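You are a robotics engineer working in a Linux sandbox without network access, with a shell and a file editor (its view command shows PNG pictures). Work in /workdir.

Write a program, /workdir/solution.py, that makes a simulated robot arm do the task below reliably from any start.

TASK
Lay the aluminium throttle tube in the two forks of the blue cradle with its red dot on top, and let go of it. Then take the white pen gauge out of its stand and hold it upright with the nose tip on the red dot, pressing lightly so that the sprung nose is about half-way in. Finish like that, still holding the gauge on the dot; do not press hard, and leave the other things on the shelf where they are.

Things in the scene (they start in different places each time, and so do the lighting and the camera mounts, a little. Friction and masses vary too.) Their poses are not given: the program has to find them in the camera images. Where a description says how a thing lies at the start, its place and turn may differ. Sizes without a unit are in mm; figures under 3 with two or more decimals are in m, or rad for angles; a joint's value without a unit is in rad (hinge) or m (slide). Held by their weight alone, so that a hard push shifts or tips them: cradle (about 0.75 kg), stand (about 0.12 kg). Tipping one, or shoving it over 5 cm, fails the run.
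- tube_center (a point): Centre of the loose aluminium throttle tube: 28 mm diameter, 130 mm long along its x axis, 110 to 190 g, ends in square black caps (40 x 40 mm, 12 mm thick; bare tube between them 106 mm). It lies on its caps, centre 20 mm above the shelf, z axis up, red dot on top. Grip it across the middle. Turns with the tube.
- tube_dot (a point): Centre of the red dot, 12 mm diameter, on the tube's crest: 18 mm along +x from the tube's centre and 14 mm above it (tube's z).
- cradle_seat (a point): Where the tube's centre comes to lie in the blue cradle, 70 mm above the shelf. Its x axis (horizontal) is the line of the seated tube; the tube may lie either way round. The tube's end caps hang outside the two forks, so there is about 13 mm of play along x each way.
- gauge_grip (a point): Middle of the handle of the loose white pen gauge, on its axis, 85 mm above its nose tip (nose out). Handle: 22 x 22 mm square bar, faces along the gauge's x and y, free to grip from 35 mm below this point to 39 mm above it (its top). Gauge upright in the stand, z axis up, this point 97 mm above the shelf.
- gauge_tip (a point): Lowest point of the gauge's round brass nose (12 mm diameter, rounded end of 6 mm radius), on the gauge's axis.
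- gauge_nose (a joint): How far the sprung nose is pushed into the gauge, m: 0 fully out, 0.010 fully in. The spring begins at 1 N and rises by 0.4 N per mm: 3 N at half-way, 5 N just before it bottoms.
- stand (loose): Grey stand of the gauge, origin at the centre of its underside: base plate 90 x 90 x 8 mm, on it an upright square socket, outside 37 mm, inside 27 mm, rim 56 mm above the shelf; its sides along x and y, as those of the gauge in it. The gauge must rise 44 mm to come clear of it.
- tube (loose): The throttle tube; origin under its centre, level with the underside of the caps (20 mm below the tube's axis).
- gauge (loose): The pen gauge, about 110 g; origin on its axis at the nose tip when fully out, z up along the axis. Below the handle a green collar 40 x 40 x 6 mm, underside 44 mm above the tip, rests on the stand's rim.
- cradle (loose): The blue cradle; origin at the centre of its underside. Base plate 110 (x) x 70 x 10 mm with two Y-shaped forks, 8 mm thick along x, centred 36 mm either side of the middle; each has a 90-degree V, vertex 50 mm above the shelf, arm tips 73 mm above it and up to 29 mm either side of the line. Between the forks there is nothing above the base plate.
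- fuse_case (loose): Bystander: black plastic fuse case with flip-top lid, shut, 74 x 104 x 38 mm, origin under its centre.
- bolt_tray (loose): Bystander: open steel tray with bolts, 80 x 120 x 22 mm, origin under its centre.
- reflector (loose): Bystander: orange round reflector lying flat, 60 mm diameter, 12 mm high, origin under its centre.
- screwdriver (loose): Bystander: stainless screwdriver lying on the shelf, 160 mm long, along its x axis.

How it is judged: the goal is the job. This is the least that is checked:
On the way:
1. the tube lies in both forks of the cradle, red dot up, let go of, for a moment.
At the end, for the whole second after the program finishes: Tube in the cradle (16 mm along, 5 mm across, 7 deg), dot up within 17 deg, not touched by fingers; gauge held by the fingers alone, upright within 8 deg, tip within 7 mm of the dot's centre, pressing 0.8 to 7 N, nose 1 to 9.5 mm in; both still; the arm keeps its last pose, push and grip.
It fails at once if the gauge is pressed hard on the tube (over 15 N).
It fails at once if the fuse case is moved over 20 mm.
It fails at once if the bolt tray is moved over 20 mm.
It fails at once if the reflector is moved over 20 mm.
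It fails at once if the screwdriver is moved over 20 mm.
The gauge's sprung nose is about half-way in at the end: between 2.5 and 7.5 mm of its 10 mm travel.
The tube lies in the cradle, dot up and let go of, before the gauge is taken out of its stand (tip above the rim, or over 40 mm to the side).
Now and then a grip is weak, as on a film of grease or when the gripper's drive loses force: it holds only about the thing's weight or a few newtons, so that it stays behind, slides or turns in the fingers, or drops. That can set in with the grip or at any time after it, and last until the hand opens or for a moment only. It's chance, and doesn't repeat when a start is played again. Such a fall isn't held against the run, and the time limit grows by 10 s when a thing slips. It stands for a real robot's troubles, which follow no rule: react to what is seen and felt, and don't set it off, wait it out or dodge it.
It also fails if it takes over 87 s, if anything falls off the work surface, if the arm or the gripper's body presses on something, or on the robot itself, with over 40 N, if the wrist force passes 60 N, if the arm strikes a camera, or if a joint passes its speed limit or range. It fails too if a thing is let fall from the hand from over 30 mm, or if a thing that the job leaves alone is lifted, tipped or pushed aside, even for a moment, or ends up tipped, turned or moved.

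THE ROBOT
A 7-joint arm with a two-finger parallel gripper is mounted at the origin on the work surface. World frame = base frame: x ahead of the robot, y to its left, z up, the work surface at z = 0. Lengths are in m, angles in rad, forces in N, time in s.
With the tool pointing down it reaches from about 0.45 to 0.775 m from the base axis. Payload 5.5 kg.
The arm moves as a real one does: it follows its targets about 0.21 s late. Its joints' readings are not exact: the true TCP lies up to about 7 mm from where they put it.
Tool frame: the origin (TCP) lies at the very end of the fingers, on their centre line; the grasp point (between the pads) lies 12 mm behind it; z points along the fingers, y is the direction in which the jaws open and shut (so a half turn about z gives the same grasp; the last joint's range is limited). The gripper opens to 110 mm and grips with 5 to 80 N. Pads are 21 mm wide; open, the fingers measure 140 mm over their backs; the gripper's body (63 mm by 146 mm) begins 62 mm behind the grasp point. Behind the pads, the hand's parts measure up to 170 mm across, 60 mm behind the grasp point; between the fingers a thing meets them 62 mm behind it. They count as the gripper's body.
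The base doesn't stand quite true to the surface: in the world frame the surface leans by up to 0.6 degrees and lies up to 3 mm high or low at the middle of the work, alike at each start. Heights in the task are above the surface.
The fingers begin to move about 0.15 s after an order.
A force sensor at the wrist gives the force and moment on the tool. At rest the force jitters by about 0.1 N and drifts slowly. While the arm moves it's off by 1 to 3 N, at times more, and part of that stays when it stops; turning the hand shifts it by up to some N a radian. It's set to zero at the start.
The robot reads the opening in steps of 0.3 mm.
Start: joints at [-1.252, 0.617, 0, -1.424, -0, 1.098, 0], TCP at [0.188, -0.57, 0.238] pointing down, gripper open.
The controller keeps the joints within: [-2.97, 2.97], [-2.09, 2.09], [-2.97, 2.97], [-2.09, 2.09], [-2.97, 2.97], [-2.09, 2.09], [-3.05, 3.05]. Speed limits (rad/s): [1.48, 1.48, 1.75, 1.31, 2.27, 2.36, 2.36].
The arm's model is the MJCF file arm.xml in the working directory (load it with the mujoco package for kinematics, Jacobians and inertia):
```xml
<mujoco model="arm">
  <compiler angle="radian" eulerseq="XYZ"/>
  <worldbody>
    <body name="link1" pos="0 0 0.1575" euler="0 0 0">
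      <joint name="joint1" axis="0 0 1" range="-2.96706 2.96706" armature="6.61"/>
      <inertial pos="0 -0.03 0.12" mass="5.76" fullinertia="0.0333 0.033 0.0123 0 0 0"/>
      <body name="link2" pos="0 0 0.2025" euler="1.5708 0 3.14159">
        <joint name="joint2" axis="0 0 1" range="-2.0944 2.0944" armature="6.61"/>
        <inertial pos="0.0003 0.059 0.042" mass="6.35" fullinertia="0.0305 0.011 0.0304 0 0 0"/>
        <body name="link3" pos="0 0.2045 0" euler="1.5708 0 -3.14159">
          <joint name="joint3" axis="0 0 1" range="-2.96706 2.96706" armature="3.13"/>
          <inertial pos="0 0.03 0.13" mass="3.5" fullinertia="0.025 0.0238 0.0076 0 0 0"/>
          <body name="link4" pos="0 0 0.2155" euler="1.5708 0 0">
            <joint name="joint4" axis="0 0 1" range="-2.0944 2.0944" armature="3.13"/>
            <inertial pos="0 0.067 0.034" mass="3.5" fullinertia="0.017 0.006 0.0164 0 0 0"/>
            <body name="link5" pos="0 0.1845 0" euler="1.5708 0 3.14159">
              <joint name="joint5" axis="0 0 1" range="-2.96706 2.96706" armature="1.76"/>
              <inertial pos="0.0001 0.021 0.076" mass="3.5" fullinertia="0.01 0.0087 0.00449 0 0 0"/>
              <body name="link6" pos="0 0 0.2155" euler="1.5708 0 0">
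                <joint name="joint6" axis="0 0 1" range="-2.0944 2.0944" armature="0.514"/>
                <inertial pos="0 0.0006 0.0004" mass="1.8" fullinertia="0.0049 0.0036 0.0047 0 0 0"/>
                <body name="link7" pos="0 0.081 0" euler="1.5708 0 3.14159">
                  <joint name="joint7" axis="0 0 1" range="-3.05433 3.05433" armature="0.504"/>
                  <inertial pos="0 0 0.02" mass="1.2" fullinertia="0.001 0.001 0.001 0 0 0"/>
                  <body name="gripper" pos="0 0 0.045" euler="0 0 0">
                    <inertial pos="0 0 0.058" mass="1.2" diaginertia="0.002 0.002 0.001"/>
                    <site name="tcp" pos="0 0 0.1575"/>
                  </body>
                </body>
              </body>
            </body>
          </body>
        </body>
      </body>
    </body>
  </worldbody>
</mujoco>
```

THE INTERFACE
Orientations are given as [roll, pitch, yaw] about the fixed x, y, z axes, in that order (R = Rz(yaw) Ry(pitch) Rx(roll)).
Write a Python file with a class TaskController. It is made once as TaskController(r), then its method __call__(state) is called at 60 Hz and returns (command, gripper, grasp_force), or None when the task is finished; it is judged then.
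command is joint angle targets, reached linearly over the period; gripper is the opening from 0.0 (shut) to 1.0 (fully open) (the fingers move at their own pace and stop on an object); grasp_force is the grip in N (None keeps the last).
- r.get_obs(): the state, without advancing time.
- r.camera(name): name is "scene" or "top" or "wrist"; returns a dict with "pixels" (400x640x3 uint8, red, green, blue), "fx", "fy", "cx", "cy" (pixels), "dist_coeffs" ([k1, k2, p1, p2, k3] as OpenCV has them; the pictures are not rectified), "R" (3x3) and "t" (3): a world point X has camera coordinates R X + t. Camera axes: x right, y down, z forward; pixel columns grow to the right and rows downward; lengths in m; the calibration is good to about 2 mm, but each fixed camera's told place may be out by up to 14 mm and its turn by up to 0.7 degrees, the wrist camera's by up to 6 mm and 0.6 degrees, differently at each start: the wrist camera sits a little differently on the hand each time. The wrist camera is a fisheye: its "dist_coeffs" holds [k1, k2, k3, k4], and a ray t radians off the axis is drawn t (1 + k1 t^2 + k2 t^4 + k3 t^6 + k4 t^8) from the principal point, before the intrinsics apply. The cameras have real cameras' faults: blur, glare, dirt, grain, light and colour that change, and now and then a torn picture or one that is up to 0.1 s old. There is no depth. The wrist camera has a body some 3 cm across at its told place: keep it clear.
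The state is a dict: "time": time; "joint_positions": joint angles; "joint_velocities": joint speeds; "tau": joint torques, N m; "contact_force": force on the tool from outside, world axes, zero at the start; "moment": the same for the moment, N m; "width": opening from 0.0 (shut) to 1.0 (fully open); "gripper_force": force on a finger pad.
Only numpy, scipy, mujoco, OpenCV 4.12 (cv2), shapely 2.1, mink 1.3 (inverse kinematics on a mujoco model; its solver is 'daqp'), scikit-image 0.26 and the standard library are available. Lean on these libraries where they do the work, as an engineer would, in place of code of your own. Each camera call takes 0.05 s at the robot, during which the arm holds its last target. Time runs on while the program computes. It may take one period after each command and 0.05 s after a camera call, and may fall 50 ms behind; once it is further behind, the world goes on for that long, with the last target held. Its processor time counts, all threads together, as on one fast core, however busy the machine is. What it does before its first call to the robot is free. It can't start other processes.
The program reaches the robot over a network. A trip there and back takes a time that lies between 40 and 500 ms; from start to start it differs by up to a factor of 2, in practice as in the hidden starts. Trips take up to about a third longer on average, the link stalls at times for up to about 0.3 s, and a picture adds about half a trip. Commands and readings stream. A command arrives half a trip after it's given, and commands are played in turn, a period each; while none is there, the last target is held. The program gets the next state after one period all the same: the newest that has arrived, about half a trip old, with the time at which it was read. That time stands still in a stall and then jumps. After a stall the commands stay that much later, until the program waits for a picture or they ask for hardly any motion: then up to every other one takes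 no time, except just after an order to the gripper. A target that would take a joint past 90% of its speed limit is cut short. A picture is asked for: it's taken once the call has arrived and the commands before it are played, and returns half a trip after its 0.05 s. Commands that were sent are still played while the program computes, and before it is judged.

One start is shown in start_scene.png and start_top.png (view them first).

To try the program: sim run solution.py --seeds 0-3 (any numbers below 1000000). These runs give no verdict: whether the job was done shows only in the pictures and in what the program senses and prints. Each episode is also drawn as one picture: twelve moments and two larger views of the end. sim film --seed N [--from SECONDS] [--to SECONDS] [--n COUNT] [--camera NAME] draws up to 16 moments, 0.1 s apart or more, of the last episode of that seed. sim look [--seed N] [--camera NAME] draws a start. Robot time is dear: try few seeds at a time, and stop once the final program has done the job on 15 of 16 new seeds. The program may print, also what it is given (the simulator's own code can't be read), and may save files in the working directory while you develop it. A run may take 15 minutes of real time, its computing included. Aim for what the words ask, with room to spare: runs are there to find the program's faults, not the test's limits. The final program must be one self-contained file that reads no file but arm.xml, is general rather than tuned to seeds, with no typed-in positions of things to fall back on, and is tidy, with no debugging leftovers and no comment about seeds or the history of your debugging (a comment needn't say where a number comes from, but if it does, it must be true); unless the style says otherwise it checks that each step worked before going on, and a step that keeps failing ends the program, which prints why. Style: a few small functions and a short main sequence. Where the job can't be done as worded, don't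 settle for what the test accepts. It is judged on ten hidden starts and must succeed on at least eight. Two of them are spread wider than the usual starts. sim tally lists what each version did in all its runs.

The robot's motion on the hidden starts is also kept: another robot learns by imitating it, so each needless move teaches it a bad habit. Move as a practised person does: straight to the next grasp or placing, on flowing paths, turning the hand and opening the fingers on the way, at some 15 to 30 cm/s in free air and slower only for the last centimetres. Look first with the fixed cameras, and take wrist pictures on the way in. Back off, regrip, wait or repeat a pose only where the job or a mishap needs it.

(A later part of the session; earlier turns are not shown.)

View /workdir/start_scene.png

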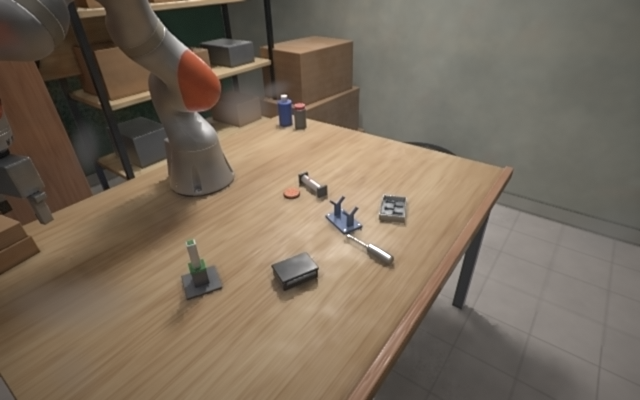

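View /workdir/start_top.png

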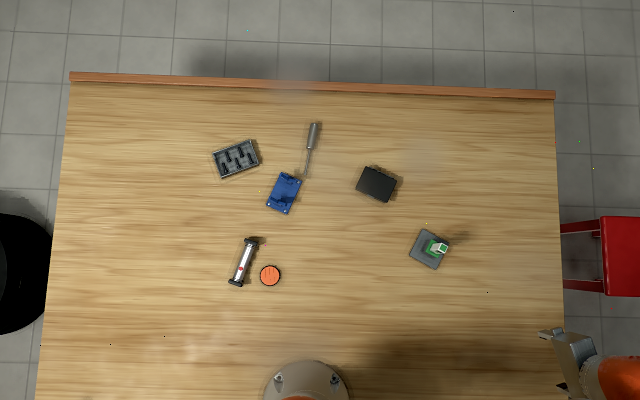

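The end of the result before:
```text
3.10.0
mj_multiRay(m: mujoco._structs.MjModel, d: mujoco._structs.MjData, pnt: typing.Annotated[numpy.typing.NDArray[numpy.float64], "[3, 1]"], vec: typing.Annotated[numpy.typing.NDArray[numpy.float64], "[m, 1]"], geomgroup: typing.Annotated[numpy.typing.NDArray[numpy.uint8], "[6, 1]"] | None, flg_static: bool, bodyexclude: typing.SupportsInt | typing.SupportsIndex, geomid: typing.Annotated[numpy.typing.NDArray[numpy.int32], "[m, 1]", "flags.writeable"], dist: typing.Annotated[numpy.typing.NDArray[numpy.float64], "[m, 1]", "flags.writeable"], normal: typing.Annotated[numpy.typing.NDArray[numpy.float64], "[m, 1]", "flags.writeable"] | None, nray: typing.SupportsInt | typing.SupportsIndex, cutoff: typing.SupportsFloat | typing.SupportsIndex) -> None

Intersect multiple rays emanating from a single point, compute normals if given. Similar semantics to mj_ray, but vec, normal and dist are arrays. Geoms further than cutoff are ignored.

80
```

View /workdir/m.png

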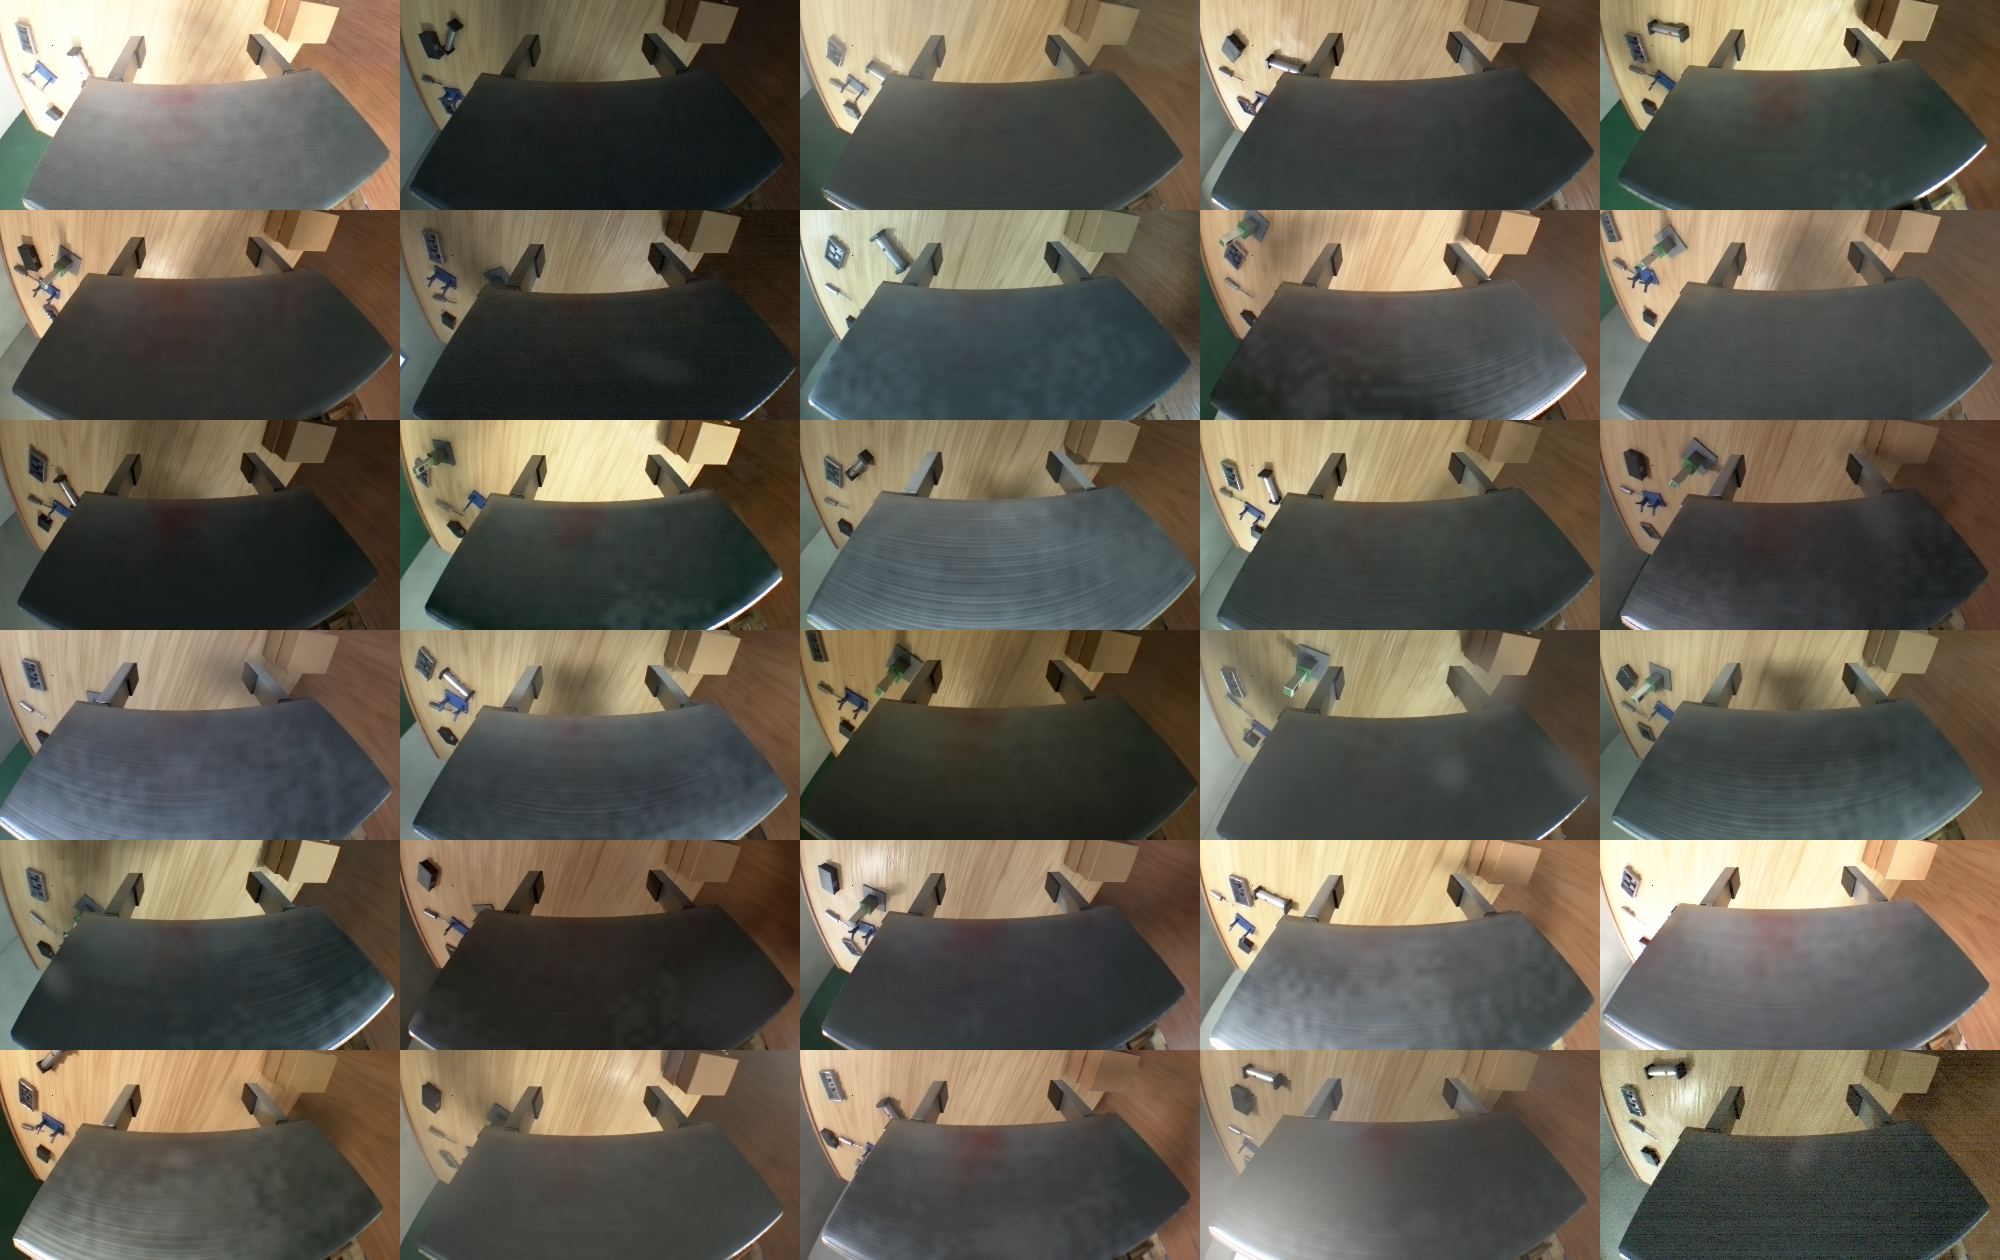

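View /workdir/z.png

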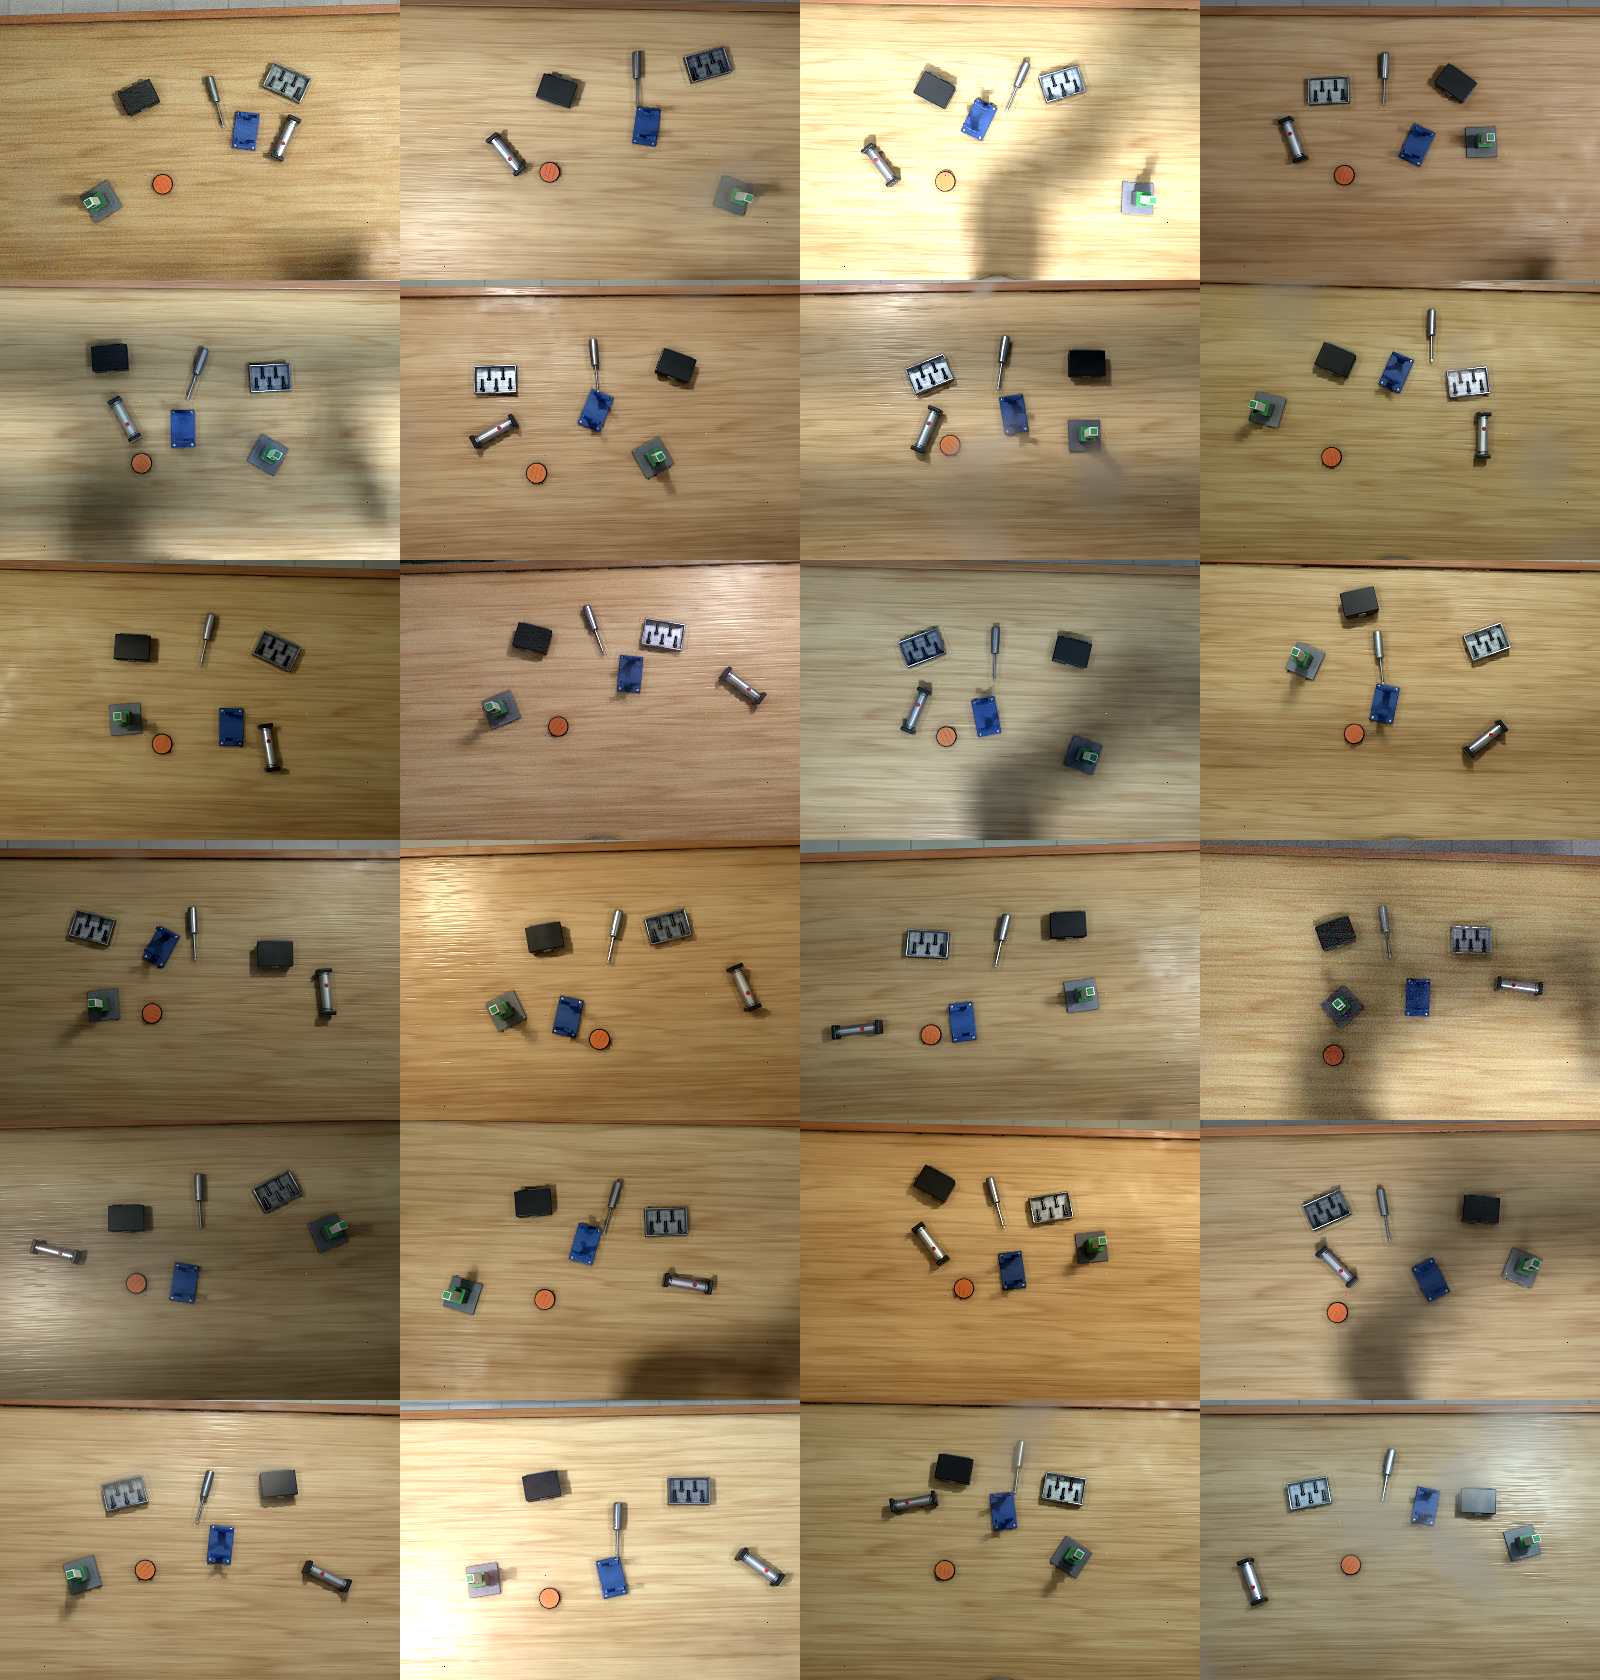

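```bash
cd /workdir; cat > dev/vis.py <<'E'
import itertools

import cv2
import mink
import mujoco
import numpy as np
from scipy.spatial.transform import Rotation

cv2.setNumThreads(1)

MM = 1e-3
DEG = np.pi / 180


# ---------------------------------------------------------------- poses

def pose(xyz=(0, 0, 0), rotvec=(0, 0, 0)):
    T = np.eye(4)
    T[:3, :3] = Rotation.from_rotvec(rotvec).as_matrix()
    T[:3, 3] = xyz
    return T


def apply(T, points):
    return np.asarray(points) @ T[:3, :3].T + T[:3, 3]


def unit(v):
    return v / (np.linalg.norm(v, axis=-1, keepdims=True) + 1e-12)


def yaw_of(T):
    return np.arctan2(T[1, 0], T[0, 0])


inv = np.linalg.inv


# ---------------------------------------------------------------- shapes of the things

WOOD, BLUE, GREEN, WHITE = (190, 155, 110), (40, 75, 145), (55, 150, 70), (175, 175, 170)
GREY, BLACK, ALU, STEEL = (100, 105, 105), (40, 40, 40), (160, 160, 165), (90, 85, 80)


def box(centre, size, colour, roll=0):
    """A box in mm, turned about x by roll degrees."""
    return dict(type=mujoco.mjtGeom.mjGEOM_BOX, pos=np.multiply(centre, MM), size=np.multiply(size, MM / 2),
                quat=[np.cos(roll * DEG / 2), np.sin(roll * DEG / 2), 0, 0], rgba=[*np.divide(colour, 255), 1])


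def fork(x):
    return [box((x, 0, 28), (8, 12, 36), BLUE)] + [
        box((x, s * 11.5, 55.85), (8, 40.5, 8), BLUE, s * 45) for s in (-1, 1)]


def finger(s):
    return [box((0, s * 1.5, -12), (21, 3, 24), BLACK), box((0, s * 9, -37), (21, 12, 74), STEEL)]


SHAPES = {
    "tube": [box((s * 59, 0, 0), (12, 40, 40), BLACK) for s in (-1, 1)] + [
        dict(type=mujoco.mjtGeom.mjGEOM_CYLINDER, size=[14 * MM, 53 * MM, 0], quat=[1, 0, 1, 0],
             rgba=[*np.divide(ALU, 255), 1])],
    "cradle": [box((0, 0, 5), (110, 70, 10), BLUE)] + fork(-36) + fork(36),
    "gauge": [box((0, 0, 87), (22, 22, 74), WHITE), box((0, 0, 47), (40, 40, 6), GREEN),
              box((0, 0, 124), (16, 16, 1), GREEN), box((0, 0, 29), (22, 22, 30), WHITE)],
    "stand": [box((0, 0, 4), (90, 90, 8), GREY), box((0, 0, 32), (37, 37, 48), GREY)],
    "palm": [box((0, 0, -110), (63, 146, 72), STEEL)],
    "left": finger(1),
    "right": finger(-1),
}


class Shapes:
    """The known shapes as a MuJoCo scene, to tell which of their edges a camera sees."""

    def __init__(self):
        spec = mujoco.MjSpec()
        for name, geoms in SHAPES.items():
            body = spec.worldbody.add_body(name=name, mocap=True)
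            for geom in geoms:
                body.add_geom(**geom)
        self.model = spec.compile()
        self.data = mujoco.MjData(self.model)
        self.colour = np.vstack([self.model.geom_rgba[:, :3] * 255, WOOD])  # a ray that hits nothing has id -1

    def place(self, poses):
        """Put the named shapes at their poses and all others out of sight."""
        self.data.mocap_pos[:] = (0, 0, -50)
        for name, T in poses.items():
            i = self.model.body(name).mocapid[0]
            self.data.mocap_pos[i] = T[:3, 3]
            mujoco.mju_mat2Quat(self.data.mocap_quat[i], T[:3, :3].ravel())
        mujoco.mj_kinematics(self.model, self.data)

    def cast(self, eye, points):
        """The geom first met on the way from eye to each point, and how far before the point."""
        n, rays = len(points), points - eye
        geom, dist = np.zeros(n, np.int32), np.zeros(n)
        mujoco.mj_multiRay(self.model, self.data, eye, unit(rays).ravel(), None, True, -1, geom, dist, None, n, 10)
        return geom, np.where(geom < 0, -1, np.linalg.norm(rays, axis=1) - dist)

    def lines(self, g, eye):
        """End points of the edges of geom g; for a cylinder, of its outline seen from eye."""
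        centre, R, size = self.data.geom_xpos[g], self.data.geom_xmat[g].reshape(3, 3), self.model.geom_size[g]
        if self.model.geom_type[g] == mujoco.mjtGeom.mjGEOM_BOX:
            return centre + (BOX_EDGES * size) @ R.T
        x, y, _ = (eye - centre) @ R
        angles = np.arctan2(y, x) + np.array([-1, 1]) * np.arccos(size[0] / np.hypot(x, y))
        return centre + np.array([[(size[0] * np.cos(a), size[0] * np.sin(a), z) for z in (-size[1], size[1])]
                                  for a in angles]) @ R.T

    def edges(self, names, eye, spacing):
        """Points on the visible colour edges of the named shapes, the way across each, and its colour step."""
        own = np.flatnonzero(np.isin(self.model.geom_bodyid, [self.model.body(n).id for n in names]))
        a, b = np.concatenate([self.lines(g, eye) for g in own]).transpose(1, 0, 2)
        count = (np.linalg.norm(b - a, axis=1) / spacing).astype(int)
        line = np.repeat(np.arange(len(a)), count)
        share = (np.arange(len(line)) - (np.cumsum(count) - count)[line] + 0.5) / count[line]
        points, along = a[line] + share[:, None] * (b - a)[line], unit(b - a)[line]
        seen = self.cast(eye, points)[1] < 0.5 * MM
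        points, along = points[seen], along[seen]
        across = unit(np.cross(along, points - eye))
        (plus, near_plus), (minus, near_minus) = (self.cast(eye, points + s * 0.3 * MM * across) for s in (1, -1))
        step = self.colour[plus] - self.colour[minus]
        keep = (np.isin(plus, own) | np.isin(minus, own)) & step.any(axis=1)
        return points[keep], along[keep], across[keep], step[keep]


BOX_EDGES = np.array([(a, b) for a, b in itertools.combinations(itertools.product((-1, 1), repeat=3), 2)
                      if np.sum(np.not_equal(a, b)) == 1])
SCENE = Shapes()


# ---------------------------------------------------------------- vision

# Brightness and two hue axes; brightness counts little, as shadows and glare change it.
FEATURES = np.array([0.3 * unit(np.array(WOOD, float)), unit(np.array([-110., 0, 190])),
                     unit(np.cross(WOOD, [110., 0, -190]))], np.float32)
if FEATURES[2, 1] < 0: FEATURES[2] *= -1


class View:
    """One picture with its camera model; T takes world points to camera coordinates."""

    def __init__(self, shot, T=None):
        self.shot, self.pixels = shot, shot["pixels"]
        self.T = np.vstack([np.c_[shot["R"], shot["t"]], (0, 0, 0, 1)]) if T is None else T
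        self.eye = inv(self.T)[:3, 3].copy()
        self.features = cv2.transform(self.pixels.astype(np.float32), FEATURES)

    def project(self, points):
        p, k = apply(self.T, points), self.shot["dist_coeffs"]
        r = np.hypot(p[..., 0], p[..., 1]) + 1e-12
        if len(k) == 4:
            t = np.arctan2(r, p[..., 2])
            radius = t * np.polyval([*k[::-1], 1], t * t)
        else:
            t = r / p[..., 2]
            radius = t * np.polyval([k[4], k[1], k[0], 1], t * t)
        return p[..., :2] * (radius / r)[..., None] * (self.shot["fx"], self.shot["fy"]) + (self.shot["cx"], self.shot["cy"])


def sample(image, uv):
    return cv2.remap(image, uv.astype(np.float32), None, cv2.INTER_LINEAR, borderMode=cv2.BORDER_REPLICATE)


def moved(poses, frame, delta):
    """The poses after a shift delta[:3] and a turn delta[3:] in the given frame."""
    T = frame @ pose(delta[:3], delta[3:]) @ inv(frame)
    return {name: T @ P for name, P in poses.items()}


def outline(view, poses, others, frame, spacing):
    """Edge pixels, their normals, their colour steps, and how they move with a shift or turn in frame."""
    SCENE.place({**others, **poses})
    points, along, across, step = SCENE.edges(poses, view.eye, spacing)
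    uv, eps = view.project(points), 1e-5
    normal = unit(view.project(points + eps * along) - uv)[:, ::-1] * (1, -1)
    normal *= np.sign(np.sum(normal * (view.project(points + eps * across) - uv), axis=1))[:, None]
    axes = frame[:3, :3].T[:, None]
    motions = np.concatenate([axes + 0 * points, np.cross(axes, points - frame[:3, 3])])
    return uv, normal, unit(step @ FEATURES.T), (view.project(points + eps * motions) - uv) / eps


def search(view, poses, others, frame, grid, spacing=6 * MM):
    """The poses whose outline best matches the picture, among the shifts and turns in grid (six lists)."""
    smooth = cv2.GaussianBlur(view.features, (0, 0), 1.0)
    slope = np.dstack([cv2.Sobel(smooth, -1, *d, ksize=1, scale=0.5) for d in ((1, 0), (0, 1))])
    shifts = np.array(list(itertools.product(*grid[:3])))
    best = (-np.inf, poses)
    for turn in itertools.product(*grid[3:]):
        turned = moved(poses, frame, np.r_[0, 0, 0, turn])
        uv, normal, step, J = outline(view, turned, others, frame, spacing)
        if len(uv) < 8:
            continue
        at = uv + np.tensordot(shifts, J[:3], 1)
        wanted = (normal[:, :, None] * step[:, None]).reshape(-1, 6).astype(np.float32)
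        response = np.einsum("mnc,nc->mn", np.dstack([sample(slope[..., :3], at), sample(slope[..., 3:], at)]), wanted)
        score = np.tanh(response / 8).sum(axis=1) / np.sqrt(len(uv))
        if score.max() > best[0]:
            best = score.max(), moved(turned, frame, np.r_[shifts[score.argmax()], 0, 0, 0])
    return best[1]


def refine(view, poses, others, frame, sigma, spacing=3 * MM, reach=(3, 2, 1.5, 1.5)):
    """Fit the poses to the picture's edges, sigma being their doubt. Also gives the share of the outline found."""
    smooth = cv2.GaussianBlur(view.features, (0, 0), 0.7)
    offsets = np.arange(-4.5, 4.6, 0.25)
    delta, found = np.zeros(6), 0
    for window in reach:
        uv, normal, step, J = outline(view, moved(poses, frame, delta), others, frame, spacing)
        if len(uv) < 8:
            return poses, 0
        profile = np.einsum("nsc,nc->ns", sample(smooth, uv[:, None] + offsets[:, None] * normal[:, None]), step)
        slope, mid = profile[:, 4:] - profile[:, :-4], offsets[2:-2]
        peak = np.argmax(slope * np.exp(-0.5 * (mid / window) ** 2), axis=1)
        strength = slope[np.arange(len(uv)), peak]
        hill = np.maximum(slope - 0.5 * strength[:, None], 0) * (np.abs(mid - mid[peak, None]) <= 1.5)
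        error = hill @ mid / (hill.sum(axis=1) + 1e-6)
        trust = np.clip(strength / max(np.percentile(strength, 70), 3), 0, 1) ** 2
        A, change = np.einsum("knc,nc->nk", J, normal), np.zeros(6)
        for _ in range(6):
            weight = trust / (1 + ((error - A @ change) / (0.4 * window)) ** 2) ** 2
            change = np.linalg.solve(A.T * weight @ A + np.diag(sigma ** -2.), A.T * weight @ error - delta / sigma ** 2)
        delta += change
        found = np.mean((np.abs(error - A @ change) < 0.8) & (strength > 2.5))
    return moved(poses, frame, delta), found
E
cat > dev/draw.py <<'E'
import cv2,numpy as np
def overlay(V,view,poses,others={},k=5,half=None,text=''):
    uv=V.outline(view,poses,others,np.eye(4),.002)[0]
    if len(uv)==0: uv=np.array([[320.,200.]])
    c=((uv.min(0)+uv.max(0))/2).round(); half=half or (int(np.ptp(uv,axis=0).max()/2+8),)*2
    o=(c-half).astype(int); P=cv2.copyMakeBorder(view.pixels[...,::-1],400,400,400,400,0)
    im=P[o[1]+400:o[1]+400+2*half[1],o[0]+400:o[0]+400+2*half[0]]
    im=cv2.resize(im,None,fx=k,fy=k,interpolation=cv2.INTER_CUBIC)
    for p in (uv-o+.5)*k-.5: cv2.circle(im,tuple((p*16).astype(int)),12,(255,0,255),-1,cv2.LINE_AA,4)
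    cv2.putText(im,text,(2,14),0,.5,(0,0,0),3);cv2.putText(im,text,(2,14),0,.5,(255,255,255),1)
    return im
def montage(ims,n,fn='m.png',size=None):
    if size: ims=[cv2.resize(i,size,interpolation=cv2.INTER_AREA) for i in ims]
    ims=ims+[ims[0]*0]*(-len(ims)%n)
    cv2.imwrite(fn,np.vstack([np.hstack(ims[i:i+n]) for i in range(0,len(ims),n)]))
E
cat > dev/t_hand.py <<'E'
import pickle,time,sys
import vis as V
from vis import *
from draw import *
log,p=pickle.load(open('data/p1.pkl','rb'))
m=mujoco.MjModel.from_xml_path('arm.xml'); d=mujoco.MjData(m)
d.qpos[:]=p[0][2]['joint_positions']; mujoco.mj_kinematics(m,d); H=np.eye(4); H[:3,:3]=d.site_xmat[0].reshape(3,3); H[:3,3]=d.site_xpos[0]
shot=p[0][1]; M=View(shot).T@H
def hand(w): return dict(palm=np.eye(4),left=pose((0,w/2,0)),right=pose((0,-w/2,0)))
if __name__=='__main__':
  ims=[];D=[]
  for s in range(40):
    v=View({**shot,'pixels':cv2.imread(f'looks/wrist_{s}.png')[...,::-1].copy()},M)
    t=time.time(); fr=pose(v.eye); g=np.arange(-6,7,1)*MM
    P=search(v,hand(.11),{},fr,[g,g,g,[0],[0],[0]])
    P,f=refine(v,P,{},fr,np.array([4*MM]*3+[.4*DEG]*3))
    E=inv(fr)@P['palm']@fr; D.append(np.r_[E[:3,3]/MM,Rotation.from_matrix(E[:3,:3]).as_rotvec()/DEG])
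    print(s,D[-1].round(2),round(f,2),round(time.time()-t,3))
    if s in(0,4,7,18): ims.append(overlay(V,v,P,k=5,half=(200,90))[:520])
  print(np.mean(D,0),np.std(D,0)); montage(ims,1)
E
python dev/t_hand.py
```

View /workdir/m.png

```text
0 [ 3.69 -3.2  -4.39 -0.03  0.01  0.  ] 0.39 0.105
1 [ 3.14  2.74 -2.32 -0.09 -0.08 -0.1 ] 0.41 0.073
2 [ 5.56 -1.83  0.62  0.12 -0.04  0.07] 0.47 0.061
3 [ 0.52 -1.3  -1.96 -0.05 -0.01 -0.18] 0.47 0.069
4 [-0.08 -1.43  4.73 -0.06  0.02 -0.18] 0.49 0.053
5 [-2.67 -2.43  2.75  0.07 -0.13 -0.01] 0.48 0.066
6 [ 0.81 -3.4  -3.39 -0.18  0.05 -0.11] 0.45 0.061
7 [ 0.87  0.16 -3.12 -0.07 -0.04 -0.1 ] 0.44 0.055
8 [ 2.59  1.14 -0.72  0.01 -0.04 -0.  ] 0.42 0.064
9 [ 1.03 -3.61 -1.19 -0.1  -0.07 -0.12] 0.45 0.054
10 [ 4.52  2.34  2.69 -0.1   0.02 -0.1 ] 0.48 0.053
11 [ 6.03 -2.7   1.7   0.07 -0.07 -0.02] 0.45 0.053
12 [-1.41 -0.92 -2.43 -0.26  0.06 -0.13] 0.38 0.055
13 [ 1.2  -4.27 -4.04  0.04 -0.16  0.04] 0.47 0.055
14 [ 3.16 -2.6  -3.    0.01 -0.04 -0.  ] 0.38 0.059
15 [-0.39  4.13 -6.42  0.04 -0.02  0.02] 0.4 0.059
16 [ 3.95  0.3  -2.54  0.07 -0.02 -0.14] 0.42 0.067
17 [-2.81  0.   -4.69  0.22 -0.04  0.24] 0.39 0.058
18 [ 4.36 -2.06 -3.59 -0.14 -0.03 -0.07] 0.41 0.059
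19 [ 2.77  2.07  0.34 -0.03 -0.12 -0.04] 0.46 0.048
20 [ 0.42 -1.41 -1.15 -0.18  0.1  -0.22] 0.44 0.052
21 [-1.05 -1.56 -1.97 -0.01 -0.03 -0.01] 0.46 0.057
22 [ 3.26 -2.27 -0.38 -0.03 -0.13 -0.03] 0.45 0.055
23 [ 2.01 -1.68 -6.98  0.   -0.02 -0.03] 0.44 0.052
24 [-3.78  2.86  2.44 -0.14  0.04  0.02] 0.45 0.05
25 [ 3.08  2.34 -3.15 -0.02 -0.02 -0.  ] 0.41 0.048
26 [ 5.6  -0.18 -1.19 -0.17  0.02  0.  ] 0.45 0.053
27 [ 0.81 -4.88  1.05  0.05 -0.09  0.04] 0.45 0.051
28 [-1.42  0.95  1.81 -0.13 -0.14  0.03] 0.44 0.049
29 [ 3.73 -2.34 -2.27 -0.13 -0.05 -0.03] 0.44 0.049
30 [ 4.14 -1.51  2.58 -0.15  0.05 -0.06] 0.47 0.048
31 [-1.89 -4.94  0.14  0.2  -0.02  0.01] 0.39 0.049
32 [ 0.8  -0.4  -3.92 -0.06 -0.15 -0.02] 0.42 0.049
33 [-3.72 -1.17  1.46 -0.08 -0.17 -0.03] 0.47 0.049
34 [ 3.94  1.18 -3.5   0.05  0.01  0.02] 0.48 0.054
35 [ 4.79 -2.68  4.01 -0.18  0.03 -0.14] 0.48 0.058
36 [ 0.6  -3.5   2.12 -0.05 -0.1  -0.07] 0.46 0.053
37 [ 2.98  0.18  3.24 -0.08 -0.06 -0.01] 0.48 0.048
38 [ 3.55 -2.11 -3.8   0.   -0.03 -0.01] 0.43 0.05
39 [-1.65 -3.86 -2.47  0.06 -0.05  0.05] 0.39 0.052
[ 1.57570993 -1.09603387 -1.07274081 -0.0377558  -0.03938284 -0.03526325] [2.63699921 2.22224655 2.86756415 0.10380367 0.06367514 0.08156181]
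```

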